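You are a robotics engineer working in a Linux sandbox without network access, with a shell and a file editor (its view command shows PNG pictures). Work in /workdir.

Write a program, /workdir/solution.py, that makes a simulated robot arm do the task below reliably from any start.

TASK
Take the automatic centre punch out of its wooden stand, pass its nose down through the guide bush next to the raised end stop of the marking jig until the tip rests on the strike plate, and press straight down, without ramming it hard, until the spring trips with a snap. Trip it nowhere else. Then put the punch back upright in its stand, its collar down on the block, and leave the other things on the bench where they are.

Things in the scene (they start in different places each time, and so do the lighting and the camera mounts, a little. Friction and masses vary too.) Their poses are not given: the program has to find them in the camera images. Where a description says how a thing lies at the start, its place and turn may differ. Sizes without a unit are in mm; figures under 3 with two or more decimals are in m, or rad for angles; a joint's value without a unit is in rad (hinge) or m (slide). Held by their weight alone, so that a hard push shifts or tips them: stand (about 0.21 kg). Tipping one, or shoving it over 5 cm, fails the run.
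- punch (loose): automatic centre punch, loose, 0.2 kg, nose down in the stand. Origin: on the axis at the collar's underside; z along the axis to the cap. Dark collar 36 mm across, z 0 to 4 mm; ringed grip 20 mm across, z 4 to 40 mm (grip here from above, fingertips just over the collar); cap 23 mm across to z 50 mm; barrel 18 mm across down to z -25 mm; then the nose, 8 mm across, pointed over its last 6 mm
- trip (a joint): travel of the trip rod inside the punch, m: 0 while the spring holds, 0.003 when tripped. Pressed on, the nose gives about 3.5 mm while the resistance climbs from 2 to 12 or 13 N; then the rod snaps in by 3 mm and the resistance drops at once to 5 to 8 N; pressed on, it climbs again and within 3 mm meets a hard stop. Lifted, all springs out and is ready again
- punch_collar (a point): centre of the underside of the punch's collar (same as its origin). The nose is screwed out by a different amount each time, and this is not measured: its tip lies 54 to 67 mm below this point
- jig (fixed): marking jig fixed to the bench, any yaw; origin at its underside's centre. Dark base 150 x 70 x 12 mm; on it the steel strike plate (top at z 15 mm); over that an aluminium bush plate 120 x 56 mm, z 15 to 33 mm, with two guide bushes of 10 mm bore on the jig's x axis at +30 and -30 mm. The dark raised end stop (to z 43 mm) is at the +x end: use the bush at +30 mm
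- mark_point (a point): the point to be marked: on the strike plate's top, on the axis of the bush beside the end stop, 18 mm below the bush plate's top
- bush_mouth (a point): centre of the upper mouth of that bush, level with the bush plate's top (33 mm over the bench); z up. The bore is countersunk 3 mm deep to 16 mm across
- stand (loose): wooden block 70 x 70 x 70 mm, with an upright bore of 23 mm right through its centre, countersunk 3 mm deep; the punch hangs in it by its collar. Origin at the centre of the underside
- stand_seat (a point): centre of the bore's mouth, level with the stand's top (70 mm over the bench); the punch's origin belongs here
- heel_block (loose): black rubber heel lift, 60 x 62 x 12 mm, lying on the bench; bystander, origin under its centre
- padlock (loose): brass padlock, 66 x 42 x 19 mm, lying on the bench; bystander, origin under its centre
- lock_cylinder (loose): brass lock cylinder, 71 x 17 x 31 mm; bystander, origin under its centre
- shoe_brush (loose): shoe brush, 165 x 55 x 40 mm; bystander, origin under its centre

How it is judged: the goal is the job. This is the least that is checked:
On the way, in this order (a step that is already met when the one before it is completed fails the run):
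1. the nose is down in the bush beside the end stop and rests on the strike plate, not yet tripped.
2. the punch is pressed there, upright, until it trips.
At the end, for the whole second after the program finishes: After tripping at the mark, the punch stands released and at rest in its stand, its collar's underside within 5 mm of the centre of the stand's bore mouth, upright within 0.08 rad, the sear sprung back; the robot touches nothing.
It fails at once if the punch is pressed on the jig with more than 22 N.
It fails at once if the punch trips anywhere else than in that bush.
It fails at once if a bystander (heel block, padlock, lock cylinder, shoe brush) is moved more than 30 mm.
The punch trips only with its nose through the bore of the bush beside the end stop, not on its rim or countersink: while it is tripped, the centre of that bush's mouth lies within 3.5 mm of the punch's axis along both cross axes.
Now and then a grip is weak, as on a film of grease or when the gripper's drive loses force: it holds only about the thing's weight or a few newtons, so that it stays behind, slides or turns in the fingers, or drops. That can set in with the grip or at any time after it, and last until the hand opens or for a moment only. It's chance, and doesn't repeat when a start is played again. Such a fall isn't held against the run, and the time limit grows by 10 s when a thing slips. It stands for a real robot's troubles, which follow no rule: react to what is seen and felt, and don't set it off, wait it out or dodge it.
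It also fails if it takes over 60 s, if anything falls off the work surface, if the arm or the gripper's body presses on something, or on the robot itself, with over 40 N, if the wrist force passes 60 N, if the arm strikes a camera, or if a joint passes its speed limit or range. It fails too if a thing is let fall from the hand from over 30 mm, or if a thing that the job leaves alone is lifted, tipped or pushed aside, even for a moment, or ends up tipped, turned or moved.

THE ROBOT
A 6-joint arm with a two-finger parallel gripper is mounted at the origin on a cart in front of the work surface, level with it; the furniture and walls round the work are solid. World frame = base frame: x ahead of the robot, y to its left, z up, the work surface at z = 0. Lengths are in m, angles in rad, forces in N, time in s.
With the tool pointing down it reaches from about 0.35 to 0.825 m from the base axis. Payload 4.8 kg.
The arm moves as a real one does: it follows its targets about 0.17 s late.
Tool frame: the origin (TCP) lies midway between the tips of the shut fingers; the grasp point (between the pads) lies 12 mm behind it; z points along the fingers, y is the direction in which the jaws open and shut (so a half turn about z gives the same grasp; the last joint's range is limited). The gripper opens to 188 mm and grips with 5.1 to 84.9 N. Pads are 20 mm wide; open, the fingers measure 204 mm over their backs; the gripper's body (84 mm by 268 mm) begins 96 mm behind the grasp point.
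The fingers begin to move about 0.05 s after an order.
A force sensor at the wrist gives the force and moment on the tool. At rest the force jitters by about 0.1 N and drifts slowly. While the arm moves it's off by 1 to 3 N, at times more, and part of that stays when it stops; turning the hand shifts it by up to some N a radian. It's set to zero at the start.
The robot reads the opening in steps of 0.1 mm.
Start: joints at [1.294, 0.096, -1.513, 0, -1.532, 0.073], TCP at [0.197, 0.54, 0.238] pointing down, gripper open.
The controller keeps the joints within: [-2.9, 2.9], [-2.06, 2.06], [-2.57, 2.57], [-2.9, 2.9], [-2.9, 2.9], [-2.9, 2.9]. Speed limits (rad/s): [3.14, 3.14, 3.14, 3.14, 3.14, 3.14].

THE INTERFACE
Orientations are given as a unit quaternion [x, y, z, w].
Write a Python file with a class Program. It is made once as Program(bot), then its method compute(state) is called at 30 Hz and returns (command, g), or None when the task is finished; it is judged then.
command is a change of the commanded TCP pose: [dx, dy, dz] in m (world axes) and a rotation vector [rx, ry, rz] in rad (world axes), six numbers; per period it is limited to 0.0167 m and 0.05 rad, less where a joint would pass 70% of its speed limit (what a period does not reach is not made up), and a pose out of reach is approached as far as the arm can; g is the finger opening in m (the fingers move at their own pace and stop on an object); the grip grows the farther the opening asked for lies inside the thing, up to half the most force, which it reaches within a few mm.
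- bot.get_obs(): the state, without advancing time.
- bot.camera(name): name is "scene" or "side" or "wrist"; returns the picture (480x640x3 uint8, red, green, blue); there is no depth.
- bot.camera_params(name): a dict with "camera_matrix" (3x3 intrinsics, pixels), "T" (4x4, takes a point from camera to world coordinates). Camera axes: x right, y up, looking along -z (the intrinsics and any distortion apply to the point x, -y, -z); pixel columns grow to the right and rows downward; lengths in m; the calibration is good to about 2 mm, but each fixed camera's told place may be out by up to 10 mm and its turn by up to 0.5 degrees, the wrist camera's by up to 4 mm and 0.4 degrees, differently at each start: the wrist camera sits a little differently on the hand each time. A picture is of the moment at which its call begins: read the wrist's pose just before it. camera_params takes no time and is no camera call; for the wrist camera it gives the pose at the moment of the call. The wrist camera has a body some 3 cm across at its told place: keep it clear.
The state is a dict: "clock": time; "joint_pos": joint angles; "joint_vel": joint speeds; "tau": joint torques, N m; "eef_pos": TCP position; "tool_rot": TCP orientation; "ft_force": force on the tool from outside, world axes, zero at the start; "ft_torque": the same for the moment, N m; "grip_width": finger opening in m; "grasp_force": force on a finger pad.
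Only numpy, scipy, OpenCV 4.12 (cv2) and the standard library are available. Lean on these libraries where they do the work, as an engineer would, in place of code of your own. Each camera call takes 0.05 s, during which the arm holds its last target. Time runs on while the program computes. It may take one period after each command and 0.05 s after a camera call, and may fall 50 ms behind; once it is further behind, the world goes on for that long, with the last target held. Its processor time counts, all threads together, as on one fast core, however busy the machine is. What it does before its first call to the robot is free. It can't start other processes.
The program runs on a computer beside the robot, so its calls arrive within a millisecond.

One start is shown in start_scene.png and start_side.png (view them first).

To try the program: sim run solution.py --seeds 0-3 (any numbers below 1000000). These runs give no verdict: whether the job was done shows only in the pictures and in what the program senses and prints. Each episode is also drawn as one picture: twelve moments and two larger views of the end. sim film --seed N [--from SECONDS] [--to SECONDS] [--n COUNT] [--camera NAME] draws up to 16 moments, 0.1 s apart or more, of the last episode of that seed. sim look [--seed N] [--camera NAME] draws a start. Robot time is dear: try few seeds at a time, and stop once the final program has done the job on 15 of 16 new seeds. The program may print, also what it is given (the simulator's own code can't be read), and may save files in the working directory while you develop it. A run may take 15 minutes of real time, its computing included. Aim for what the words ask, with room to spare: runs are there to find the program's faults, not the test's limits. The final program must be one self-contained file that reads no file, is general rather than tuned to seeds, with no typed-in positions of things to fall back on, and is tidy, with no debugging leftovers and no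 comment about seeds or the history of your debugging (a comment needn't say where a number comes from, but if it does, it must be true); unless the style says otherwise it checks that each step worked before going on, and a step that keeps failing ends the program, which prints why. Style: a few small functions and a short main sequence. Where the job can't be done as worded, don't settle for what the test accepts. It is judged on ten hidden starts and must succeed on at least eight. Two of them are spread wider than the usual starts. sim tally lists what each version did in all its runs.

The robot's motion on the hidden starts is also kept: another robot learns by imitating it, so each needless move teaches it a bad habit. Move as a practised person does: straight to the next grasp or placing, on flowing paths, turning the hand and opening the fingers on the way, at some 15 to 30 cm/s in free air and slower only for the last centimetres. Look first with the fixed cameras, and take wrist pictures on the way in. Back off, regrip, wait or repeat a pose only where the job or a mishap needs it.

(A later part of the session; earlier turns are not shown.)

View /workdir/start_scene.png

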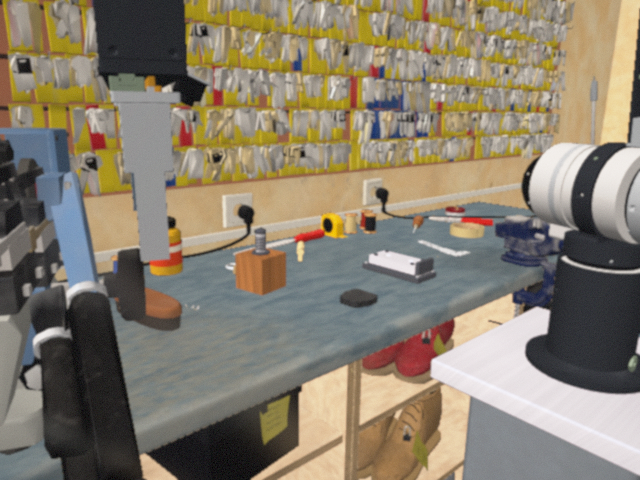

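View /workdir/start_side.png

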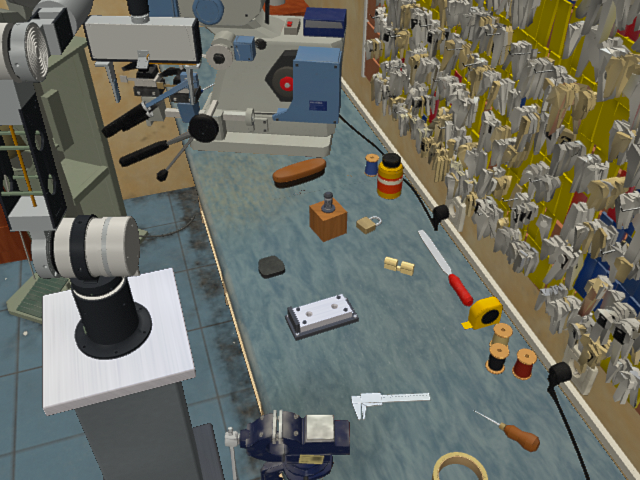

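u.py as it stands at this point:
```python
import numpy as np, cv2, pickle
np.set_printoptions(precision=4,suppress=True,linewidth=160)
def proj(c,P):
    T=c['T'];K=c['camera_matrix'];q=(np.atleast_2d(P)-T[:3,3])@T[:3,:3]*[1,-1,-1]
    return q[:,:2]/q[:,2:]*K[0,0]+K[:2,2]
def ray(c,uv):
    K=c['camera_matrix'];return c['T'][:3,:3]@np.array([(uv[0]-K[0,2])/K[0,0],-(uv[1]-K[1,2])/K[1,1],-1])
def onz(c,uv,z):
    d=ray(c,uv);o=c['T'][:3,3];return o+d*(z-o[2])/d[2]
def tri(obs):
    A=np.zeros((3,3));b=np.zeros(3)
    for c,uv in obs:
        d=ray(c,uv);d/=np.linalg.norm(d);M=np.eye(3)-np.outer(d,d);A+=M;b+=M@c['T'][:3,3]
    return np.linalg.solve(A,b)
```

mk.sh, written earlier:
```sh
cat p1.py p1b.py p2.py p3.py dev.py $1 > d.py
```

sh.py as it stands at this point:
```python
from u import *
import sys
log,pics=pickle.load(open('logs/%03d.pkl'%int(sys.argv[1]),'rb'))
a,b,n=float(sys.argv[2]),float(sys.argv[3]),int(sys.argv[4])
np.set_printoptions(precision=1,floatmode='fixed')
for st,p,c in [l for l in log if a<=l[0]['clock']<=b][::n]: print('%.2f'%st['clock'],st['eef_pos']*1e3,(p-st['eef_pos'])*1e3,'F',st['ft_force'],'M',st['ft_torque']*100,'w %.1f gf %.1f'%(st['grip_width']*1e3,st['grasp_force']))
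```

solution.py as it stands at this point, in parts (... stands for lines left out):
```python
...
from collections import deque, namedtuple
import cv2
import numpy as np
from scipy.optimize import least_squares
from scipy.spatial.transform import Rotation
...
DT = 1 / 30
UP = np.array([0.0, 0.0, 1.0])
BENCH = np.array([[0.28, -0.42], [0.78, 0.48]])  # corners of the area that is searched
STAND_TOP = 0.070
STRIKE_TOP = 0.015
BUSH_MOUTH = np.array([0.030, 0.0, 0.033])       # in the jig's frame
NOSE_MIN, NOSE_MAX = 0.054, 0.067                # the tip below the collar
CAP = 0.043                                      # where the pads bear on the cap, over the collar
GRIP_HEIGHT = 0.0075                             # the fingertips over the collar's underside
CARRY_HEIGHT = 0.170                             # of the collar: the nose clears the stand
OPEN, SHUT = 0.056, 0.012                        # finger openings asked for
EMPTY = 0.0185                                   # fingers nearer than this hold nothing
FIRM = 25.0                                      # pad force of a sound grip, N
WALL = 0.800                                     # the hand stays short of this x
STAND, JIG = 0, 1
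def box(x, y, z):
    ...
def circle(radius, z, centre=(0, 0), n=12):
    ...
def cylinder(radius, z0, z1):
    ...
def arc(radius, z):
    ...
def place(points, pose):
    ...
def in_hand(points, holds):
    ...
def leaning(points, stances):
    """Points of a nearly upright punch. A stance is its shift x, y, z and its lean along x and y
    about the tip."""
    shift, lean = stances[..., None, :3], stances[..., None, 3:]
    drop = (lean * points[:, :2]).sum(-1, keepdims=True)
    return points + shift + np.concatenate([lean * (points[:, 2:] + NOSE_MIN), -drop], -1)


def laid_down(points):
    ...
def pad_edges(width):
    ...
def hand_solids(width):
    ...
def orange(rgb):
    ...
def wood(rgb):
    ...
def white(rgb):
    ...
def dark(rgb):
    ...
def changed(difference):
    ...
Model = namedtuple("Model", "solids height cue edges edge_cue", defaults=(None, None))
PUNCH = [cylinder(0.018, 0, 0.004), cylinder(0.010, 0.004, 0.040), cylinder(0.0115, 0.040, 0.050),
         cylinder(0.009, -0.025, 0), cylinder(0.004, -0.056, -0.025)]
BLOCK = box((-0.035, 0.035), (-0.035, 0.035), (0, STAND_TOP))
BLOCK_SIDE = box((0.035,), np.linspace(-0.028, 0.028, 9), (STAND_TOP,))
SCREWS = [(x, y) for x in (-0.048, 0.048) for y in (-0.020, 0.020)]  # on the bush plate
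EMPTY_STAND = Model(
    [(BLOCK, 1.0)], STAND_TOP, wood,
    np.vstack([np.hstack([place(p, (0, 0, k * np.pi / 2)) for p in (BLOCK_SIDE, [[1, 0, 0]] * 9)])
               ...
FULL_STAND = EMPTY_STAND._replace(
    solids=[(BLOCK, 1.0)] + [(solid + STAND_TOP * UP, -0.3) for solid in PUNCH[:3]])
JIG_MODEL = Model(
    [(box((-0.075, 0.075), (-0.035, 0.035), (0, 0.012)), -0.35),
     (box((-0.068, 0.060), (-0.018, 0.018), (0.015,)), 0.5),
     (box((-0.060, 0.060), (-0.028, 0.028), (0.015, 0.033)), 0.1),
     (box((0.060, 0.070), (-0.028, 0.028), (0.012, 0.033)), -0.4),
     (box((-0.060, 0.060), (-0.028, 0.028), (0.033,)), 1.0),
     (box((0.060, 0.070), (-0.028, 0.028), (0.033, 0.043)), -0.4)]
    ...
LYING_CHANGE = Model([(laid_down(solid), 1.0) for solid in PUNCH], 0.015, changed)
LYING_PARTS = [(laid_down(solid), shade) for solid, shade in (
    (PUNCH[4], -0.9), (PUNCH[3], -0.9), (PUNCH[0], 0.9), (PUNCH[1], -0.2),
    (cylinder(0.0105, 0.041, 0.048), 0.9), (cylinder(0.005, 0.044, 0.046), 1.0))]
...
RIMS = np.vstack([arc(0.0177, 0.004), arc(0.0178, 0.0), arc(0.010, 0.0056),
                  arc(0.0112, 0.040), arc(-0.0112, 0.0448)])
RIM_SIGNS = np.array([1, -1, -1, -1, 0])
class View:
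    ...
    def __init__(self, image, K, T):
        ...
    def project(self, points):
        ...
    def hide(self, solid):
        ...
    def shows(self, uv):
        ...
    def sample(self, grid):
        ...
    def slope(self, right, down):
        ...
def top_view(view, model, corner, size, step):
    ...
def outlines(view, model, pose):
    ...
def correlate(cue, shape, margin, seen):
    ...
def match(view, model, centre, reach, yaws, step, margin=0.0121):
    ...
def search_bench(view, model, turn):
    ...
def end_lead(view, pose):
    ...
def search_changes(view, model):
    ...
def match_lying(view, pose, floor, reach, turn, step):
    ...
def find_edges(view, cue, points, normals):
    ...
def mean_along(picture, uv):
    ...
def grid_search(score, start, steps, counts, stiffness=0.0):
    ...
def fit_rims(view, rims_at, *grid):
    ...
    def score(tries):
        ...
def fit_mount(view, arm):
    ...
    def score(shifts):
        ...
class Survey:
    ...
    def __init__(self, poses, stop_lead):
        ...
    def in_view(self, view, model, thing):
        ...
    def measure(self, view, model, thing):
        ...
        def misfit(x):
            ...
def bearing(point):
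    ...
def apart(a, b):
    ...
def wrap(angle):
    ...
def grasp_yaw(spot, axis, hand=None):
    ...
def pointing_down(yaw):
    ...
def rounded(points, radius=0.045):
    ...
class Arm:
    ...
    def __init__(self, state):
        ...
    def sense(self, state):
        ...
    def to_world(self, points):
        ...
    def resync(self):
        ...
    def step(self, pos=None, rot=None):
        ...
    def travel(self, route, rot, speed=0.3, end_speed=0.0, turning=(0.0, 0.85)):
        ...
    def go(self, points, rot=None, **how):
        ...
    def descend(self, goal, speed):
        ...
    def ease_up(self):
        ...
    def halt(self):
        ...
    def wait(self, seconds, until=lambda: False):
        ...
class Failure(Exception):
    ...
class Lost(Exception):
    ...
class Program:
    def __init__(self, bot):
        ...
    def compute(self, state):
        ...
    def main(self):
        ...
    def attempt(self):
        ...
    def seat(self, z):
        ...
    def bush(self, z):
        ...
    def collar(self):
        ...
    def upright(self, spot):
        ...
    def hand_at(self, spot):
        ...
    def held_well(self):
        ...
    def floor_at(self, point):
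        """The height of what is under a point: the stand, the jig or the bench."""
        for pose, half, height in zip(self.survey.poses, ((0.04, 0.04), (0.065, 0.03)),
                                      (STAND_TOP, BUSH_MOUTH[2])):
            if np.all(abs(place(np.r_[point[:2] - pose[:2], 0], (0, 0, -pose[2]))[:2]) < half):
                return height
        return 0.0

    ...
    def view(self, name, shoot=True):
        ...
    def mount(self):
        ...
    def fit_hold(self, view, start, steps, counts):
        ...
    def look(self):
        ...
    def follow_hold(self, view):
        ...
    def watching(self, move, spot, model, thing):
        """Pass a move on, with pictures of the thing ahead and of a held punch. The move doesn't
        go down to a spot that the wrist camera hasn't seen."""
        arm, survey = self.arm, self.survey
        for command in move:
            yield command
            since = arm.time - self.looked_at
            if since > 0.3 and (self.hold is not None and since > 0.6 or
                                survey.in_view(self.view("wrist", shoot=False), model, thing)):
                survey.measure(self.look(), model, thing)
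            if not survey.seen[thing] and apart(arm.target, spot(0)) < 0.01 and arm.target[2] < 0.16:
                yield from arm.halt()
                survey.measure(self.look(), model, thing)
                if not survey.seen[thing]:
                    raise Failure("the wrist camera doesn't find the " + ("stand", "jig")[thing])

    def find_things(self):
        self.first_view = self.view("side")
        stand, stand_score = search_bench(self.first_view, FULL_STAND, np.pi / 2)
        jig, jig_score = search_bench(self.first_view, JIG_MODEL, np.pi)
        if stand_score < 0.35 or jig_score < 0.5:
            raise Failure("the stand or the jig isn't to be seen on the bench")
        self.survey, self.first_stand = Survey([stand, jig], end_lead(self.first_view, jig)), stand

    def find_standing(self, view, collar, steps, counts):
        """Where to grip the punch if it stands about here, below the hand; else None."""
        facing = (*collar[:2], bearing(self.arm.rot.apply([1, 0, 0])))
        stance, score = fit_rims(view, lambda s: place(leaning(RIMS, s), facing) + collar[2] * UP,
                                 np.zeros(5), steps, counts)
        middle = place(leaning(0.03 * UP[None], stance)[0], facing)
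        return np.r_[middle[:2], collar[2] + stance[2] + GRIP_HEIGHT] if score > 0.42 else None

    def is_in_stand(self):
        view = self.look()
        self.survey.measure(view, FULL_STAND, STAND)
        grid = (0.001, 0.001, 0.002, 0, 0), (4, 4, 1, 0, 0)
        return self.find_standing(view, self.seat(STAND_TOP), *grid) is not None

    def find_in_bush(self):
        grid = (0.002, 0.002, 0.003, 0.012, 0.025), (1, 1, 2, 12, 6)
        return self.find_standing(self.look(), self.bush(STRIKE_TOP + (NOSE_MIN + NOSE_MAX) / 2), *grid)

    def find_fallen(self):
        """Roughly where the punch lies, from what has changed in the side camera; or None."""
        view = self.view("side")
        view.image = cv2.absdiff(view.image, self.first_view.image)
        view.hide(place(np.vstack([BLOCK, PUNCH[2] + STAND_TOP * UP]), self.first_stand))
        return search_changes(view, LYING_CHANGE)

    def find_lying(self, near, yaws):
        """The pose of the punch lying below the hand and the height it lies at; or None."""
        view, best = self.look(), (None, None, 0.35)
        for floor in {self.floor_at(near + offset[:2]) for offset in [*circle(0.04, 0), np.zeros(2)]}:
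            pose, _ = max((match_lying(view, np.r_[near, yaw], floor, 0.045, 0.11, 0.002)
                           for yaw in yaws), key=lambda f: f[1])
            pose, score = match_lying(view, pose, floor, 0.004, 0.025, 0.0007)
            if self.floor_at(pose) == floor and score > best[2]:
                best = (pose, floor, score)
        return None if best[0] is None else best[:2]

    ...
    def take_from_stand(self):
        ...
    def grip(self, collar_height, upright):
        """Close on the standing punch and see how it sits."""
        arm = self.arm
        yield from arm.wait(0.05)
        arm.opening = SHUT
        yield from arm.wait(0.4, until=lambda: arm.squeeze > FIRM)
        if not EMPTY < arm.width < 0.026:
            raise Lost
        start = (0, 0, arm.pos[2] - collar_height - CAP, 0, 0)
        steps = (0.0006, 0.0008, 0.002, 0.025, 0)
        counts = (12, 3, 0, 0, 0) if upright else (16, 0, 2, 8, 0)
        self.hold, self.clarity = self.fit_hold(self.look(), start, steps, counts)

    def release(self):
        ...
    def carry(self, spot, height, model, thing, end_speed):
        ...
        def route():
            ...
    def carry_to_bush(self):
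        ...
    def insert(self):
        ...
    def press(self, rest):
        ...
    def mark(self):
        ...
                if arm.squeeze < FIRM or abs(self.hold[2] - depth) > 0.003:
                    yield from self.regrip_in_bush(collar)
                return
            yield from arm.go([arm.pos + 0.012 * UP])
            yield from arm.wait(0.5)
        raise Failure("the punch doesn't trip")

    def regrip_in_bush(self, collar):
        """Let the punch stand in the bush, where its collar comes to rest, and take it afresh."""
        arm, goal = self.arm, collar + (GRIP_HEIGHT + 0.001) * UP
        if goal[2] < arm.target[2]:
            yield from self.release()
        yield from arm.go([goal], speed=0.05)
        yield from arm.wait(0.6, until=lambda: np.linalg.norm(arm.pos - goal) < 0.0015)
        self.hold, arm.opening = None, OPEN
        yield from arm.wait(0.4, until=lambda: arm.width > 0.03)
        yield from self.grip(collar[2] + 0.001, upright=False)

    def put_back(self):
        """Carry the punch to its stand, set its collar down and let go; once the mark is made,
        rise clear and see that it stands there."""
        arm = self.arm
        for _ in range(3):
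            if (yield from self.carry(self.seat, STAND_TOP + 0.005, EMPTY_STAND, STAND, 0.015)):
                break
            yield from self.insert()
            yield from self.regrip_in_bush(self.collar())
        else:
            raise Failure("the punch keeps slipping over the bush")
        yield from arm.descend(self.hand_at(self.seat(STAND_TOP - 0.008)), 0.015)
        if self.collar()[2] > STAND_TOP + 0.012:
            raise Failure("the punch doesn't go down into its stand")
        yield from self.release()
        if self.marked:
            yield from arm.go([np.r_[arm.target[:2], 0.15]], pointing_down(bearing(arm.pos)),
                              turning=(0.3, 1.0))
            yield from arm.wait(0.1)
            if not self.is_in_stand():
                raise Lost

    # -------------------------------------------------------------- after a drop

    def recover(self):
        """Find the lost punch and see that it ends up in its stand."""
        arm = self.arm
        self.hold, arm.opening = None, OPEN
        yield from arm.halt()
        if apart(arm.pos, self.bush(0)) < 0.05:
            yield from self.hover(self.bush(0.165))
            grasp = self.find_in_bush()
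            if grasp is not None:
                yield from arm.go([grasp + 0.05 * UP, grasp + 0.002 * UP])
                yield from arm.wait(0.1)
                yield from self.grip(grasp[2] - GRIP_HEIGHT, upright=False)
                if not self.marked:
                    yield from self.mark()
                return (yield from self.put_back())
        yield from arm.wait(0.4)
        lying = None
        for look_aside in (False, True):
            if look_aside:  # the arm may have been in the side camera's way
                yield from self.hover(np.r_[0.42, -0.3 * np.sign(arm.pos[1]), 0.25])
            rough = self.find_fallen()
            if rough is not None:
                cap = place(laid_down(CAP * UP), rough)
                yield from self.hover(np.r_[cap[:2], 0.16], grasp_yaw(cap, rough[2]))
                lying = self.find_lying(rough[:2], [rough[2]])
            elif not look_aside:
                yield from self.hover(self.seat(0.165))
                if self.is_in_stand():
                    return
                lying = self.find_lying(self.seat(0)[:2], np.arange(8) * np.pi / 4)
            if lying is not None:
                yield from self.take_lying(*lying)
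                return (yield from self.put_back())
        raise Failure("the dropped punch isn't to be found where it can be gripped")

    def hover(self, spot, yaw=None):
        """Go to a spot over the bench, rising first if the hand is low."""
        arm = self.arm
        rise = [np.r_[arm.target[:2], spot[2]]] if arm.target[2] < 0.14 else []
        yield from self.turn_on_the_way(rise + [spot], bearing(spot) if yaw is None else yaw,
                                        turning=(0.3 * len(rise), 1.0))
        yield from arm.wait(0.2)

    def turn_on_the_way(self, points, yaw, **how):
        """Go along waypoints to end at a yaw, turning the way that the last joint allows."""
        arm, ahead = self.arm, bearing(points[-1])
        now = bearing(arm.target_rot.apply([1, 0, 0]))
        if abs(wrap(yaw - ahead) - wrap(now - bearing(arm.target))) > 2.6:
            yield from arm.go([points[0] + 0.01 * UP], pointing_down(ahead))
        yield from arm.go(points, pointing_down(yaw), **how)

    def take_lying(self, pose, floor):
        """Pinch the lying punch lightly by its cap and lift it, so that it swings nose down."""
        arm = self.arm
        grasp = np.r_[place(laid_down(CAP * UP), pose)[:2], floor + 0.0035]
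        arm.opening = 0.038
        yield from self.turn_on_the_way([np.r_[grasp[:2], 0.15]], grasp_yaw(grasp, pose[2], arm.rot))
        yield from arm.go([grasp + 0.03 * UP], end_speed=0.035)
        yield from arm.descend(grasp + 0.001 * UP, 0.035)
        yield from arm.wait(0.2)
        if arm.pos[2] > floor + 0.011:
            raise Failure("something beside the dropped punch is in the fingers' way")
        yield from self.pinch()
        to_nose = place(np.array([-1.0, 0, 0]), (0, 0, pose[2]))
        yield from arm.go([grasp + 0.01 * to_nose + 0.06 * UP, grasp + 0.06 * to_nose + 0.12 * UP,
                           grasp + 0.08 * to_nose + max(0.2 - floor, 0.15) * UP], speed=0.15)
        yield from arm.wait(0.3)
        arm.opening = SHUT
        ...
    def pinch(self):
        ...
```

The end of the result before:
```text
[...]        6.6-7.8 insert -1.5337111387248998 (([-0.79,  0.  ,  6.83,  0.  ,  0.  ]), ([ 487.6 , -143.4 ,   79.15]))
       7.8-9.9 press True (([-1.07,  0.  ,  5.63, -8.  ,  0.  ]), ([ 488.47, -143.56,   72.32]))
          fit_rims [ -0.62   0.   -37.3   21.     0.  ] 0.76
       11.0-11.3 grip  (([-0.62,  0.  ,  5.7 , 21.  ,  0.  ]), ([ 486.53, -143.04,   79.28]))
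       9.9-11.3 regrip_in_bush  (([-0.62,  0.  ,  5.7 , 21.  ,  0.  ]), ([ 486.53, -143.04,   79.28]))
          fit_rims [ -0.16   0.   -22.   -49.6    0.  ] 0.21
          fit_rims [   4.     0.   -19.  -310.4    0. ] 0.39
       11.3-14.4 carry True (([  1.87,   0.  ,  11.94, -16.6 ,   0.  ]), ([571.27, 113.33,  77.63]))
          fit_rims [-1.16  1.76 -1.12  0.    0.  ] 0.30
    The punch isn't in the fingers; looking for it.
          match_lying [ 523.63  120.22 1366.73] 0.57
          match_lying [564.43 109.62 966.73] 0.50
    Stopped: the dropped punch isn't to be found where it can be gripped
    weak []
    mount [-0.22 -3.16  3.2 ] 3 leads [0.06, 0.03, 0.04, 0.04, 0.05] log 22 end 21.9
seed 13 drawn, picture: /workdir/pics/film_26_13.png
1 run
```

```bash
cd /workdir; python3 sh.py 21 13.6 15.6 2; echo; python3 sh.py 22 13.2 15.6 2; python3 -c "
from u import *
o=[]
for k,ts in ((21,(14.6,17.5,19.3)),(21,(21.5,23.4,25.5)),(22,(13.9,15.9,18.5))):
  log,pics=pickle.load(open('logs/%03d.pkl'%k,'rb'))
  for t in ts: 
    p=min([p for p in pics if p[0]=='wrist'],key=lambda p:abs(p[1]['clock']-t));im=cv2.resize(p[3][120:400,130:503,::-1],(640,480));cv2.putText(im,'%.1f'%p[1]['clock'],(5,25),0,1,(0,255,255),2);o.append(im)
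cv2.imwrite('m.png',np.vstack([np.hstack(o[i:i+3]) for i in (0,3,6)]))"
```

View /workdir/m.png

```text
13.62 [ 599.7 -122.2  118.2] [-1.2  1.4  0.7] F [-0.2 -0.2 -1.5] M [-8.5 -0.9  1.6] w 20.6 gf 42.4
13.69 [ 599.3 -122.2  119.5] [-0.8  1.4 -0.7] F [-0.1  0.5 -2.2] M [ 3.1 -1.1 -0.1] w 20.6 gf 42.4
13.76 [ 599.2 -122.3  120.3] [ 2.9  0.4 -1.9] F [ 0.1 -0.0 -2.2] M [-1.0 -1.7 -0.5] w 20.6 gf 42.4
13.88 [ 599.3 -122.3  121.0] [ 2.8  0.4 -3.5] F [-0.1  0.1 -2.7] M [-0.5  2.3  1.3] w 20.6 gf 42.4
13.94 [ 600.0 -122.5  122.5] [ 2.1  0.6 -5.7] F [-0.2  0.1 -2.6] M [-1.8  2.6  1.4] w 20.6 gf 42.4
14.01 [ 601.3 -122.6  124.0] [ 0.8  0.7 -7.4] F [ 0.2  0.3 -1.1] M [ 5.2 -0.1  0.7] w 20.6 gf 42.4
14.07 [ 601.8 -122.6  122.4] [ 0.3  0.8 -6.5] F [-0.5 -0.3 -2.3] M [ 4.3  2.2 -0.5] w 20.6 gf 42.4
14.14 [ 602.0 -122.6  120.5] [ 0.1  0.8 -5.6] F [ 0.3  0.2 -2.4] M [3.8 3.9 0.6] w 20.6 gf 42.4
14.21 [ 602.1 -122.7  119.0] [-0.0  0.8 -5.3] F [ 0.1  0.1 -2.7] M [ 3.1  3.6 -0.0] w 20.6 gf 42.4
14.28 [ 603.0 -122.8  117.7] [-0.9  0.9 -5.2] F [-0.2  1.0 -2.5] M [ 5.3  8.5 -2.1] w 20.6 gf 42.4
14.34 [ 604.3 -123.0  116.6] [-2.2  1.1 -5.3] F [ 0.3  0.9 -1.5] M [ 5.8  8.1 -1.0] w 20.6 gf 42.4
14.41 [ 604.3 -123.0  114.7] [-2.2  1.1 -4.7] F [-1.4  0.7  0.6] M [10.9 15.8  0.5] w 20.6 gf 42.4
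14.47 [ 604.5 -123.1  113.7] [-2.4  1.2  0.2] F [0.0 0.3 4.2] M [11.9 14.0 -1.0] w 20.6 gf 42.5
14.54 [ 604.1 -123.0  112.4] [-2.0  1.1  1.4] F [-0.6  0.4  6.4] M [12.5 14.1  0.6] w 20.6 gf 42.5
14.61 [ 604.1 -123.0  112.4] [-2.0  1.1  1.5] F [0.1 0.4 7.0] M [12.1  9.6  0.5] w 20.6 gf 42.5
14.72 [ 604.1 -123.0  112.4] [-2.0  1.1  1.5] F [-0.2  0.5  7.2] M [13.1 12.1 -0.9] w 20.6 gf 42.5
14.79 [ 604.0 -123.0  111.6] [-1.9  1.1  2.3] F [-0.4  0.5 -0.8] M [-0.4 -1.1 -0.5] w 25.9 gf 0.0
14.86 [ 603.5 -122.9  110.8] [-1.4  1.0  3.1] F [ 0.3  0.4 -0.4] M [-0.7  2.3 -0.0] w 39.2 gf 0.0
14.93 [ 603.2 -122.9  110.6] [-1.2  1.0  2.4] F [ 0.2 -0.1 -0.5] M [-4.0 -1.1 -0.2] w 51.4 gf 0.0
14.99 [ 603.0 -122.5  110.4] [-1.2  0.6  0.3] F [ 0.2  0.2 -0.3] M [-2.1 -1.3  0.0] w 54.9 gf 0.0
15.06 [ 602.8 -122.0  110.1] [-1.3  0.1 -2.8] F [0.4 0.3 0.2] M [-1.3 -2.5 -1.0] w 55.7 gf 0.0
15.12 [ 602.0 -121.5  109.1] [-0.8 -0.3 -5.1] F [ 0.9 -0.1 -0.2] M [-1.1 -3.2  0.7] w 56.0 gf 0.0
15.19 [ 600.7 -121.1  107.5] [ 0.2 -0.7 -6.8] F [-0.2  0.6  0.2] M [-0.4  1.4 -0.0] w 56.0 gf 0.0
15.26 [ 600.0 -120.9  105.4] [ 0.6 -0.9 -8.0] F [-0.6  0.6 -0.3] M [-1.8  0.7 -0.6] w 56.0 gf 0.0
15.32 [ 600.2 -120.9  103.2] [ 0.2 -0.8 -9.2] F [-0.2  0.1 -0.4] M [-0.9 -0.2  0.5] w 56.0 gf 0.0
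15.39 [ 600.4 -121.0  100.9] [ -0.4  -0.8 -10.2] F [ 0.1  0.2 -0.0] M [-1.1 -1.5 -0.9] w 56.0 gf 0.0
15.46 [ 600.7 -121.0   98.6] [ -0.9  -0.8 -11.2] F [-0.2  0.3  0.2] M [-0.1 -0.8  0.0] w 56.0 gf 0.0
15.53 [ 600.9 -121.0   96.3] [ -1.4  -0.7 -12.2] F [0.2 0.1 0.4] M [-1.9  2.0  0.4] w 56.0 gf 0.0
15.59 [ 600.7 -121.0   92.7] [ -1.6  -0.7 -12.0] F [ 0.1 -0.1  0.4] M [-2.3  0.3  0.8] w 56.0 gf 0.0

13.21 [541.5  13.7 178.8] [19.9 59.9 -3.3] F [-1.0 -4.4 -0.4] M [-52.3  24.2   0.1] w 20.1 gf 42.9
13.32 [554.1  47.5 177.9] [13.2 42.4 -5.5] F [ 0.4  1.7 -1.6] M [10.4  0.3 -0.9] w 20.1 gf 42.9
13.39 [558.1  60.7 177.9] [ 13.7  42.1 -14.0] F [ 0.3 -2.4 -1.0] M [-32.9  -4.2  -0.0] w 20.1 gf 42.9
13.46 [561.2  71.8 176.1] [ 13.2  38.2 -24.8] F [-0.3  0.8 -2.3] M [14.4  5.0 -1.1] w 21.0 gf 3.9
13.53 [566.2  83.6 171.4] [  9.0  29.0 -30.7] F [ 0.8 -1.3  1.3] M [-13.0  -1.5   0.6] w 23.3 gf 0.0
13.64 [575.2 105.9 155.2] [  0.2   7.3 -24.1] F [ 1.9  2.8 -2.6] M [ 19.3 -23.4  -1.5] w 23.9 gf 2.1
13.71 [579.6 110.6 151.2] [ -4.1   2.7 -29.7] F [ 3.3  0.9 12.0] M [-29.6 -49.9  -1.5] w 23.3 gf 21.8
13.78 [583.1 109.6 145.2] [ -7.6   3.6 -32.7] F [ 1.7  2.6 25.4] M [  6.0 -93.2   5.6] w 21.7 gf 41.8
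13.84 [588.3 110.0 140.7] [-13.7   3.1 -36.1] F [10.0  0.3 27.9] M [ -48.3 -181.8   13.8] w 21.2 gf 42.5
14.04 [573.9 110.4 110.8] [ -0.3   2.6 -12.7] F [ 0.0 -0.2 -1.5] M [-16.7  18.5   0.9] w 20.9 gf 42.6
14.11 [574.9 112.6 107.8] [ -1.6   0.4 -14.9] F [1.0 0.1 0.8] M [-8.5  2.5  1.0] w 20.9 gf 42.6
14.28 [576.8 114.3  95.8] [-3.7 -1.4 -6.7] F [6.2 1.2 2.8] M [ -1.6 -61.0   1.9] w 20.8 gf 42.4
14.35 [574.8 114.0  93.2] [-1.8 -1.0 -6.3] F [ 1.9 -0.0  4.9] M [-16.5   7.1  -1.6] w 20.8 gf 42.4
14.42 [570.3 113.1  89.6] [ 2.7 -0.2 -3.2] F [-3.8 -1.1  1.8] M [-32.7  66.9   1.9] w 20.8 gf 42.5
14.48 [569.9 113.1  87.0] [ 3.1 -0.1 -1.7] F [-0.8 -0.1  7.1] M [-12.7  48.6  -2.2] w 20.8 gf 42.4
14.55 [570.9 113.4  86.1] [ 2.0 -0.5 -1.8] F [1.4 0.3 7.9] M [-16.9  14.3   0.5] w 20.8 gf 42.4
14.62 [571.9 113.6  85.1] [ 1.0 -0.7 -2.0] F [ 2.0 -0.2  8.6] M [-12.6   1.5  -0.5] w 20.8 gf 42.4
14.68 [573.2 113.9  84.1] [-0.3 -1.0  1.5] F [ 1.5 -0.1  7.8] M [-13.2  -0.2   0.8] w 20.8 gf 42.4
14.75 [574.5 114.2  83.0] [-1.6 -1.3  2.6] F [0.3 0.2 2.9] M [-6.8 -6.8  1.0] w 21.6 gf 1.7
14.82 [573.9 114.1  81.1] [-1.0 -1.2  4.4] F [ 0.1 -0.1 -1.0] M [-4.0  0.2 -1.5] w 32.2 gf 0.0
14.88 [573.0 113.9  81.3] [-0.1 -0.9  4.5] F [0.0 0.3 0.5] M [-2.2  3.0 -1.5] w 46.8 gf 0.0
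14.95 [572.8 113.8  81.2] [ 0.1 -0.9  6.3] F [ 0.5  0.4 -0.1] M [-2.0 -1.6 -3.3] w 53.8 gf 0.0
15.02 [572.4 113.7  81.3] [ 0.6 -0.8  9.5] F [0.7 0.4 0.3] M [ 0.4 -2.1 -1.2] w 55.4 gf 0.0
15.08 [571.5 113.4  81.3] [ 1.5 -0.5 15.3] F [0.3 0.2 0.3] M [-1.1 -3.0 -1.3] w 55.8 gf 0.0
15.15 [569.6 112.9  82.0] [ 3.3 -0.0 23.6] F [ 0.2  0.2 -1.0] M [-2.7  0.8 -1.6] w 56.0 gf 0.0
15.22 [569.3 112.9  86.1] [ 3.6  0.0 30.1] F [-0.0 -0.1 -1.1] M [-1.4 -0.8 -1.6] w 56.0 gf 0.0
15.28 [570.7 113.2  94.3] [ 2.2 -0.3 31.0] F [ 0.8 -0.5 -0.5] M [-1.4 -2.0 -1.4] w 56.0 gf 0.0
15.35 [572.4 113.6 104.6] [ 0.6 -0.6 28.5] F [0.2 1.0 1.3] M [-1.0 -2.2 -1.3] w 56.0 gf 0.0
15.42 [573.7 113.3 115.1] [-0.8 -0.4 24.3] F [1.3 1.1 1.2] M [-1.9 -3.6 -0.3] w 56.0 gf 0.0
15.48 [574.4 113.1 124.6] [-1.5 -0.2 19.8] F [0.9 1.3 0.4] M [ 0.0 -1.3 -1.9] w 56.0 gf 0.0
15.55 [574.5 112.8 132.6] [-1.6  0.1 15.4] F [-0.0  0.4  0.6] M [-1.8 -0.3  0.4] w 56.0 gf 0.0
```

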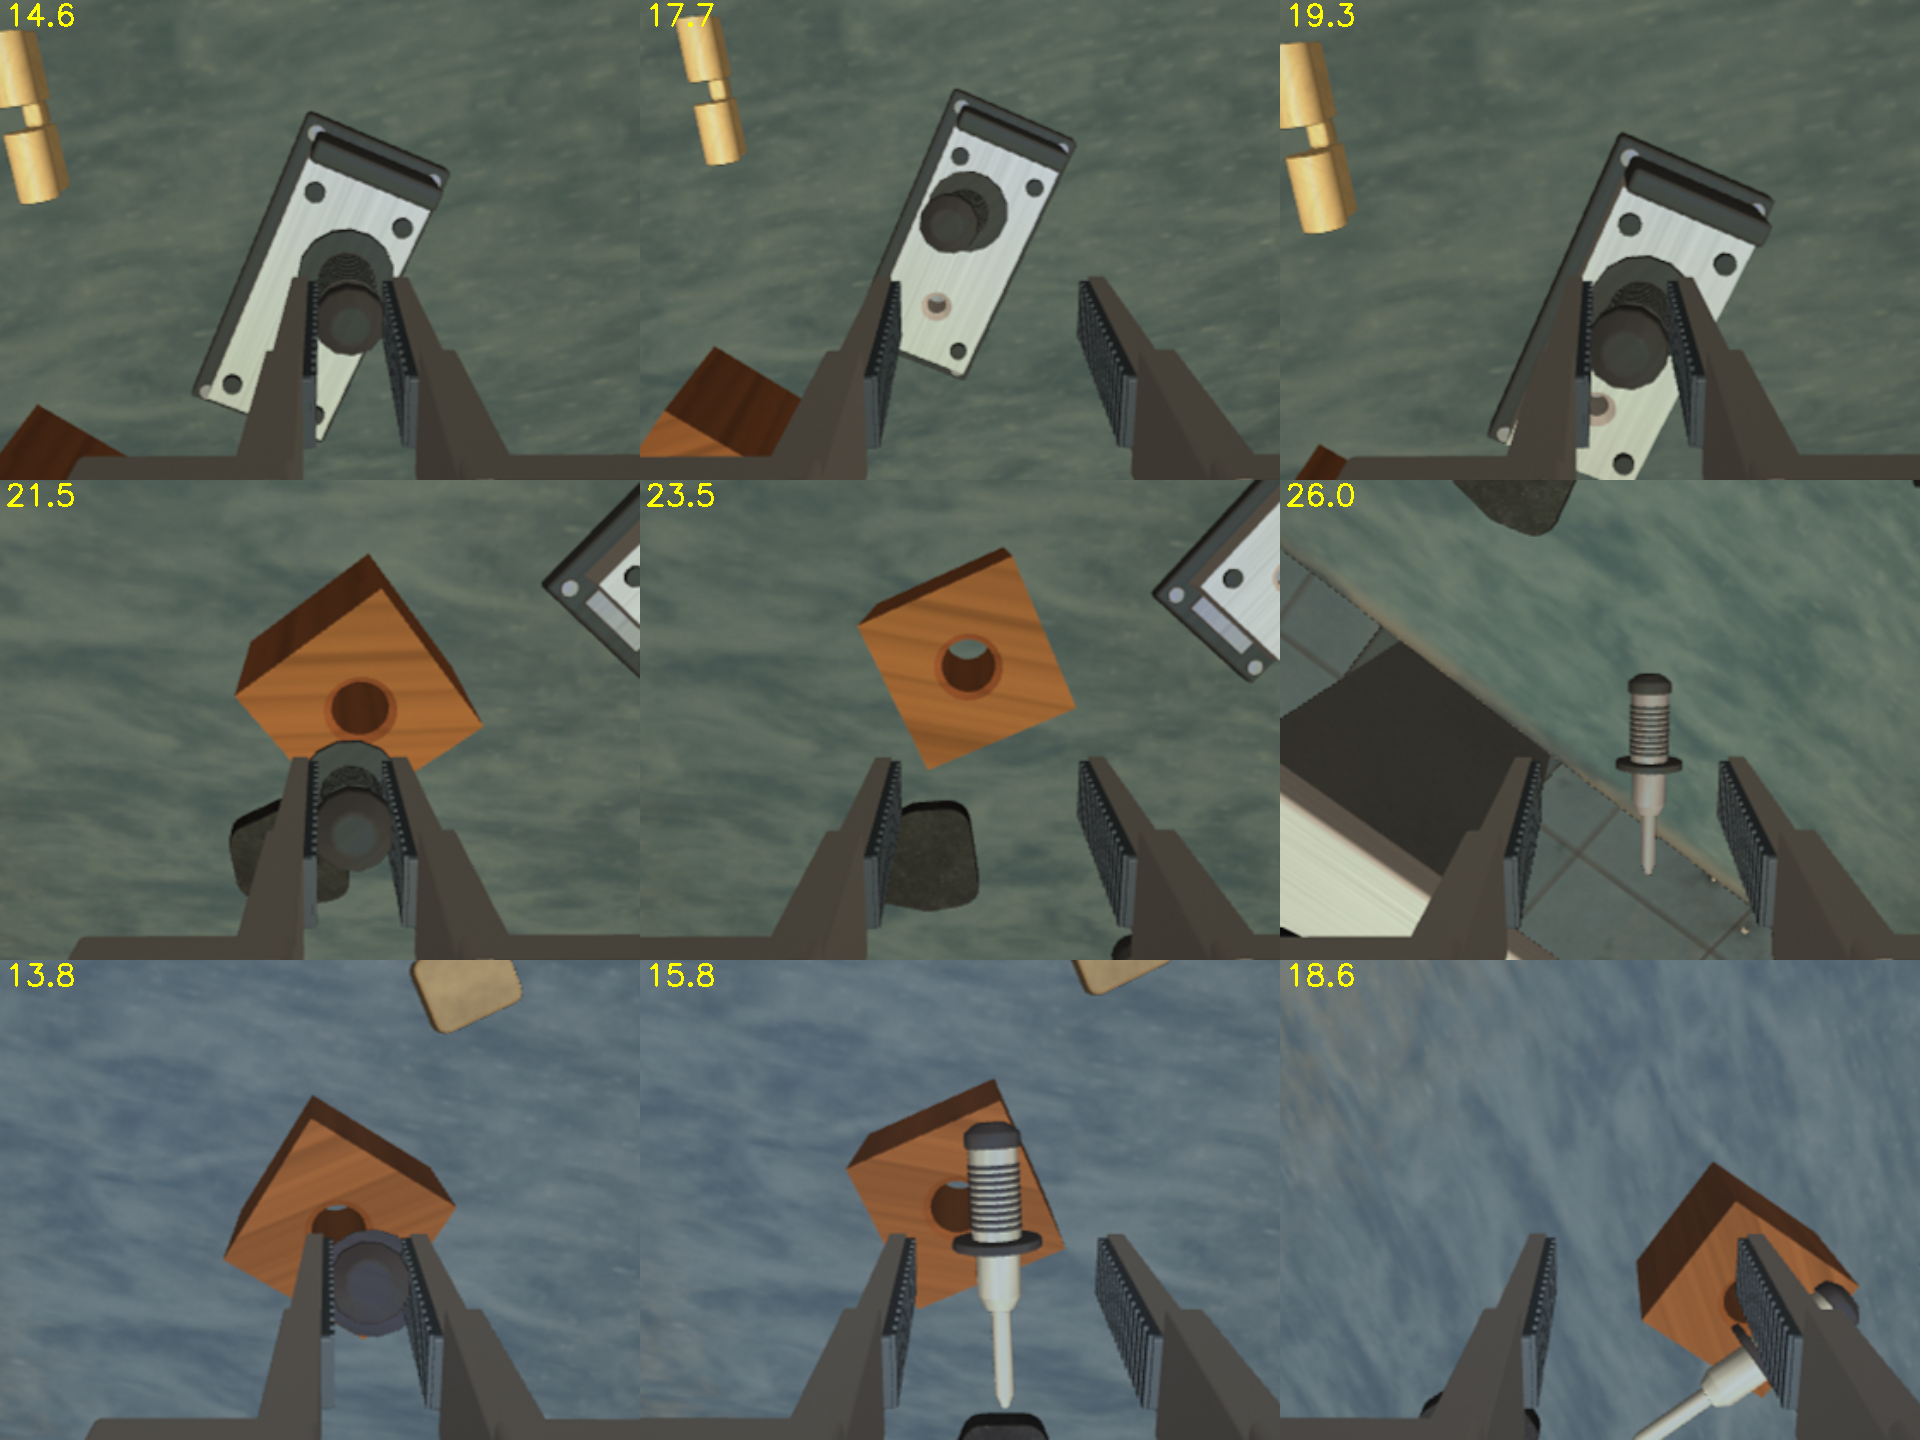

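```bash
cd /workdir; python3 - <<'E'
s=open('solution.py').read()
def rep(a,b):
    global s
    assert s.count(a)==1,a
    s=s.replace(a,b)
def between(a,b,new):
    global s
    i=s.index(a);j=s.index(b,i) if b else len(s)
    s=s[:i]+new+s[j:]
rep('''along x and y
    about the tip."""''','''along x and y
    about a point on its nose."""''')
rep("(points[:, 2:] + NOSE_MIN)","(points[:, 2:] + 0.05)")
between("    def find_standing","    def find_fallen",'''    def find_standing(self, view, collar, steps, counts):
        """The collar's place and the axis of the punch if it stands about here, below the hand;
        else None."""
        facing = (*collar[:2], bearing(self.arm.rot.apply([1, 0, 0])))

        def standing(points, stances):
            return place(leaning(points, stances), facing) + collar[2] * UP

        stance, score = fit_rims(view, lambda s: standing(RIMS, s), np.zeros(5), steps, counts)
        origin, top = standing(np.array([0 * UP, UP]), stance)
        return (origin, (top - origin) / np.linalg.norm(top - origin)) if score > 0.42 else None

    def is_in_stand(self):
        view = self.look()
        self.survey.measure(view, FULL_STAND, STAND)
        grid = (0.001, 0.001, 0.002, 0, 0), (4, 4, 1, 0, 0)
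        return self.find_standing(view, self.seat(STAND_TOP), *grid) is not None

    def find_in_bush(self):
        grid = (0.001, 0.001, 0.004, 0.015, 0.03), (1, 1, 2, 15, 7)
        return self.find_standing(self.look(), self.bush(STRIKE_TOP + (NOSE_MIN + NOSE_MAX) / 2), *grid)

''')
rep("if self.floor_at(pose) == floor and score > best[2]:","if floor in (0, self.floor_at(pose)) and score > best[2]:")
rep("((0.04, 0.04), (0.065, 0.03))","((0.045, 0.045), (0.07, 0.035))")
rep('''        arm, survey = self.arm, self.survey
        for command in move:
            yield command
            since = arm.time - self.looked_at
            if since > 0.3 and (self.hold is not None and since > 0.6 or
                                survey.in_view(self.view("wrist", shoot=False), model, thing)):
                survey.measure(self.look(), model, thing)
''','''        arm, survey, shaky = self.arm, self.survey, False
        for command in move:
            yield command
            since, holding = arm.time - self.looked_at, self.hold is not None
            shaky = holding and (shaky or arm.squeeze < FIRM)
            if holding and since > (0.2 if shaky else 0.6) or \\
                    since > 0.3 and survey.in_view(self.view("wrist", shoot=False), model, thing):
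                survey.measure(self.look(), model, thing)
                shaky = arm.squeeze < FIRM
''')
rep("counts = (12, 3, 0, 0, 0) if upright else (16, 0, 2, 8, 0)","counts = (12, 3, 0, 0, 0) if upright else (16, 0, 2, 6, 2)")
rep("steps = (0.0006, 0.0008, 0.002, 0.025, 0)","steps = (0.0006, 0.0008, 0.002, 0.025, 0.03)")
between("    def regrip_in_bush","    def put_back",'''    def regrip_in_bush(self, collar):
        """Take the punch afresh as it stands in the bush, where its collar comes to rest. It
        would lean over if left alone, so the fingers slide to the collar before they open."""
        arm, goal = self.arm, collar + (GRIP_HEIGHT + 0.001) * UP
        self.hold, arm.opening = None, 0.0225
        yield from arm.go([goal], speed=0.04)
        yield from arm.wait(0.6, until=lambda: np.linalg.norm(arm.pos - goal) < 0.0015)
        arm.opening = OPEN
        yield from arm.wait(0.4, until=lambda: arm.width > 0.03)
        yield from self.grip(collar[2] + 0.001, upright=False)

''')
between("    def recover","    def hover",'''    def recover(self):
        """Find the lost punch and see that it ends up in its stand."""
        arm = self.arm
        self.hold, arm.opening = None, OPEN
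        yield from arm.halt()
        places = [self.try_bench, self.try_stand, self.try_bench_from_aside]
        if apart(arm.pos, self.seat(0)) < 0.06:
            places.insert(0, places.pop(1))
        if apart(arm.pos, self.bush(0)) < 0.05:
            places.insert(0, self.try_bush)
        for try_place in places:
            if (yield from try_place()):
                if self.hold is not None:
                    yield from self.put_back()
                return
        raise Failure("the dropped punch isn't to be found where it can be gripped")

    def try_stand(self):
        """Whether the punch is in its stand, or lay on it and has been taken."""
        yield from self.hover(self.seat(0.165))
        self.survey.tracked[STAND] = False
        if self.is_in_stand():
            return True
        return (yield from self.try_lying(self.seat(0)[:2], np.arange(8) * np.pi / 4))

    def try_bush(self):
        """Whether the punch leant in the bush and has been taken."""
        yield from self.hover(self.bush(0.165))
        found = self.find_in_bush()
        if found is None:
            return False
        collar, axis = found
        rot = Rotation.from_rotvec(np.cross(UP, axis)) * self.arm.target_rot
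        grasp = collar + (GRIP_HEIGHT + 0.003) * axis
        yield from self.arm.go([grasp + 0.065 * axis], rot)
        yield from self.arm.go([grasp], speed=0.1)
        yield from self.arm.wait(0.1)
        yield from self.grip(collar[2], upright=False)
        return True

    def try_bench(self):
        """Whether the side camera shows the punch lying somewhere and it has been taken."""
        yield from self.arm.wait(0.4)
        rough = self.find_fallen()
        if rough is None:
            return False
        cap = place(laid_down(CAP * UP), rough)
        yield from self.hover(np.r_[cap[:2], 0.16], grasp_yaw(cap, rough[2]))
        return (yield from self.try_lying(rough[:2], [rough[2]]))

    def try_bench_from_aside(self):
        """The same with the arm out of the side camera's way."""
        yield from self.hover(np.array([0.3, 0.35, 0.25]))
        return (yield from self.try_bench())

    def try_lying(self, near, yaws):
        """Whether the wrist camera shows the punch lying below the hand and it has been taken."""
        lying = self.find_lying(near, yaws)
        if lying is not None:
            yield from self.take_lying(*lying)
        return lying is not None

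''')
open('solution.py','w').write(s)
E
sh mk.sh; sim run d.py --seeds 100-107
```

```text
seed 100: ran (16.27 s, 0.51 s of it while the program computed)
  peaks (forces smoothed over 0.04 s; joint_speed as a share of its limit): {'wrist_N': 12.58, 'joint_speed': 0.21}
  printed:
       3.0-3.3 grip  (([-0.24,  0.13,  7.21,  0.  ,  0.  ]), ([443.98, 269.77,  70.  ]))
       3.3-6.8 carry True (([-0.3 ,  0.13,  7.37, -6.4 ,  0.  ]), ([ 557.44, -190.95,  105.84]))
       6.8-8.3 insert -1.207178768293414 (([ -0.52,   0.13,   7.69, -51.2 ,   0.  ]), ([ 556.99, -188.84,   72.04]))
       8.3-9.4 press True (([ -0.63,   0.13,   8.01, -59.2 ,   0.  ]), ([ 556.1 , -189.61,   68.36]))
       9.4-13.0 carry True (([-0.63,  0.13,  8.01,  0.  ,  0.  ]), ([442.64, 270.37,  81.74]))
          fit_rims [ 0.   -1.   -0.32  0.    0.  ] 0.58
       9.4-14.8 put_back  
    Done: the punch tripped at the mark and is back in its stand.
    weak []
    mount [ 2.27 -0.64  1.52] 3 leads [0.05, 0.05, 0.02, 0.03] log 26 end 14.8
seed 101: ran (15.07 s, 0.47 s of it while the program computed)
  peaks (forces smoothed over 0.04 s; joint_speed as a share of its limit): {'wrist_N': 10.32, 'joint_speed': 0.19}
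  printed:
       3.6-3.9 grip  (([-0.14,  0.  ,  6.37,  0.  ,  0.  ]), ([565.81, 162.61,  70.  ]))
       3.9-6.8 carry True (([-0.48,  0.  ,  7.01,  1.6 ,  0.  ]), ([ 609.49, -163.43,  105.6 ]))
       6.8-8.1 insert -2.2027664894510774 (([-0.48,  0.  ,  7.01,  1.6 ,  0.  ]), ([ 609.76, -162.38,   79.25]))
       8.1-9.1 press True (([-0.48,  0.  ,  7.01, -3.2 ,  0.  ]), ([ 609.77, -162.4 ,   75.81]))
       9.1-12.1 carry True (([-0.48,  0.  ,  7.01, 20.8 ,  0.  ]), ([565.41, 161.63,  79.09]))
          fit_rims [-0.4  -0.16 -1.12  0.    0.  ] 0.68
       9.1-13.7 put_back  
    Done: the punch tripped at the mark and is back in its stand.
    weak []
    mount [ 1.68 -1.4   2.  ] 3 leads [0.1, 0.05, 0.02, 0.03, 0.03] log 23 end 13.7
seed 102: ran (15.97 s, 0.52 s of it while the program computed)
  peaks (forces smoothed over 0.04 s; joint_speed as a share of its limit): {'wrist_N': 10.56, 'joint_speed': 0.21}
  printed:
       3.5-3.9 grip  (([0.1 , 0.  , 6.06, 0.  , 0.  ]), ([430.27, 100.66,  70.  ]))
       3.9-7.2 carry True (([-0.07,  0.  ,  6.7 ,  0.  ,  0.  ]), ([ 630.99, -261.51,  105.97]))
       7.2-8.6 insert -1.950683007582636 (([-0.21,  0.  ,  6.78, -8.  ,  0.  ]), ([ 630.66, -259.41,   74.42]))
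       8.6-9.8 press True (([ -0.27,   0.  ,   6.94, -11.2 ,   0.  ]), ([ 630.8 , -259.68,   69.86]))
       9.8-13.1 carry True (([-0.1 ,  0.  ,  6.46,  5.6 ,  0.  ]), ([430.38,  99.71,  77.99]))
          fit_rims [ 0.   -0.4  -0.32  0.    0.  ] 0.60
       9.8-14.6 put_back  
    Done: the punch tripped at the mark and is back in its stand.
    weak []
    mount [-1.9  -0.59 -2.72] 3 leads [0.04, 0.05, 0.03] log 24 end 14.6
seed 103: ran (15.45 s, 0.4 s of it while the program computed)
  peaks (forces smoothed over 0.04 s; joint_speed as a share of its limit): {'wrist_N': 10.93, 'joint_speed': 0.26}
  printed:
       3.5-3.9 grip  (([0.  , 0.13, 6.17, 0.  , 0.  ]), ([442.04,  50.92,  70.  ]))
       3.9-6.6 carry True (([-0.34,  0.13,  7.13,  1.6 ,  0.  ]), ([ 640.75, -187.92,  111.53]))
       6.6-8.4 insert -1.6020303380332153 (([-0.5 ,  0.13,  7.13,  1.6 ,  0.  ]), ([ 638.87, -185.6 ,   67.43]))
       8.4-9.6 press True (([-0.5 ,  0.13,  7.13,  1.6 ,  0.  ]), ([ 638.76, -185.53,   63.18]))
       9.6-12.5 carry True (([-0.39,  0.13,  6.81, 28.8 ,  0.  ]), ([441.62,  50.33,  79.24]))
          fit_rims [ 0.    0.44 -0.32  0.    0.  ] 0.61
       9.6-14.1 put_back  
    Done: the punch tripped at the mark and is back in its stand.
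    weak []
    mount [ 1.82 -2.8   0.16] 3 leads [0.09, 0.02, 0.02, 0.04, 0.03] log 25 end 14.1
seed 104: ran (15.42 s, 0.42 s of it while the program computed)
  peaks (forces smoothed over 0.04 s; joint_speed as a share of its limit): {'wrist_N': 10.31, 'joint_speed': 0.21}
  printed:
       3.3-3.7 grip  (([-0.14,  0.19,  6.44,  0.  ,  0.  ]), ([551.47, 210.46,  70.  ]))
       3.7-6.9 carry True (([-0.42,  0.19,  6.44,  4.8 ,  0.  ]), ([ 457.77, -177.31,  106.19]))
       6.9-8.2 insert -2.418494156671423 (([-0.42,  0.19,  6.44,  4.8 ,  0.  ]), ([ 458.81, -175.02,   76.14]))
       8.2-9.2 press True (([-0.42,  0.19,  6.44,  4.8 ,  0.  ]), ([ 458.81, -175.2 ,   73.22]))
       9.2-12.4 carry True (([-0.26,  0.19,  5.96, 24.8 ,  0.  ]), ([552.79, 209.28,  81.18]))
          fit_rims [-0.76 -0.4  -1.52  0.    0.  ] 0.64
       9.2-14.0 put_back  
    Done: the punch tripped at the mark and is back in its stand.
    weak []
    mount [1.85 0.   0.88] 3 leads [0.08, 0.03, 0.02, 0.01, 0.01] log 27 end 14.0
seed 105: ran (15.96 s, 0.19 s of it while the program computed)
  peaks (forces smoothed over 0.04 s; joint_speed as a share of its limit): {'wrist_N': 10.56, 'joint_speed': 0.18}
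  printed:
       3.1-3.4 grip  (([-0.24, -0.13,  6.56,  0.  ,  0.  ]), ([572.89, 272.49,  70.  ]))
       3.4-6.9 carry True (([-0.46, -0.13,  6.88,  3.2 ,  0.  ]), ([ 554.18, -199.3 ,  106.65]))
       6.9-8.4 insert -2.0427025547846553 (([-0.46, -0.13,  6.88,  3.2 ,  0.  ]), ([ 554.58, -196.96,   71.78]))
       8.4-9.5 press True (([ -0.97,  -0.13,   8.  , -10.4 ,   0.  ]), ([ 554.59, -197.77,   67.01]))
       9.5-13.0 carry True (([-0.74, -0.13,  7.68, 28.  ,  0.  ]), ([572.23, 272.52,  77.48]))
          fit_rims [ 0.   -0.24 -0.32  0.    0.  ] 0.62
       9.5-14.6 put_back  
    Done: the punch tripped at the mark and is back in its stand.
    weak []
    mount [-1.23 -4.62  2.  ] 3 leads [0.07, 0.02, 0.03, 0.04, 0.03] log 29 end 14.6
seed 106: ran (15.17 s, 0.45 s of it while the program computed)
  peaks (forces smoothed over 0.04 s; joint_speed as a share of its limit): {'wrist_N': 10.81, 'joint_speed': 0.18}
  printed:
       4.1-4.4 grip  (([-0.24,  0.  ,  6.57,  0.  ,  0.  ]), ([674.39,  61.09,  70.  ]))
       4.4-7.1 carry True (([-0.24,  0.  ,  6.57,  0.  ,  0.  ]), ([ 523.02, -152.43,  107.34]))
       7.1-8.4 insert -1.5686730299137253 (([-0.35,  0.  ,  6.57,  0.  ,  0.  ]), ([ 523.34, -150.12,   78.61]))
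       8.4-9.5 press True (([ -0.46,   0.  ,   6.57, -13.6 ,   0.  ]), ([ 523.83, -150.62,   74.83]))
       9.5-12.2 carry True (([-0.18,  0.  ,  6.57, 16.  ,  0.  ]), ([675.44,  60.79,  82.86]))
          fit_rims [-1.    0.76 -2.    0.    0.  ] 0.55
       9.5-13.8 put_back  
    Done: the punch tripped at the mark and is back in its stand.
    weak []
    mount [-0.22 -1.29  1.52] 3 leads [0.12, 0.07, 0.05, 0.04] log 28 end 13.8
seed 107: ran (16.26 s, 0.36 s of it while the program computed)
  peaks (forces smoothed over 0.04 s; joint_speed as a share of its limit): {'wrist_N': 10.5, 'joint_speed': 0.22}
  printed:
       3.2-3.5 grip  (([-0.14, -0.19,  6.71,  0.  ,  0.  ]), ([562.59, 293.51,  70.  ]))
       3.5-7.1 carry True (([ 0.02, -0.19,  6.55, -6.4 ,  0.  ]), ([ 414.89, -202.69,  105.31]))
       7.1-8.6 insert -2.0193215267650038 (([-0.09, -0.19,  6.55, -6.4 ,  0.  ]), ([ 415.93, -200.89,   70.76]))
       8.6-9.6 press True (([-0.37, -0.19,  7.35, -6.4 ,  0.  ]), ([ 415.69, -200.86,   66.82]))
       9.6-13.3 carry True (([-0.14, -0.19,  7.03, 16.8 ,  0.  ]), ([563.32, 292.72,  79.58]))
          fit_rims [0. 0. 0. 0. 0.] 0.64
       9.6-14.9 put_back  
    Done: the punch tripped at the mark and is back in its stand.
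    weak []
    mount [-0.42 -2.04 -0.16] 3 leads [0.09, 0.07, 0.05, 0.03, 0.02] log 30 end 14.9
seed 100 drawn, picture: /workdir/pics/film_34_100.png
seed 101 drawn, picture: /workdir/pics/film_34_101.png
seed 102 drawn, picture: /workdir/pics/film_34_102.png
seed 103 drawn, picture: /workdir/pics/film_34_103.png
seed 104 drawn, picture: /workdir/pics/film_34_104.png
seed 105 drawn, picture: /workdir/pics/film_34_105.png
seed 106 drawn, picture: /workdir/pics/film_34_106.png
seed 107 drawn, picture: /workdir/pics/film_34_107.png
8 run
```

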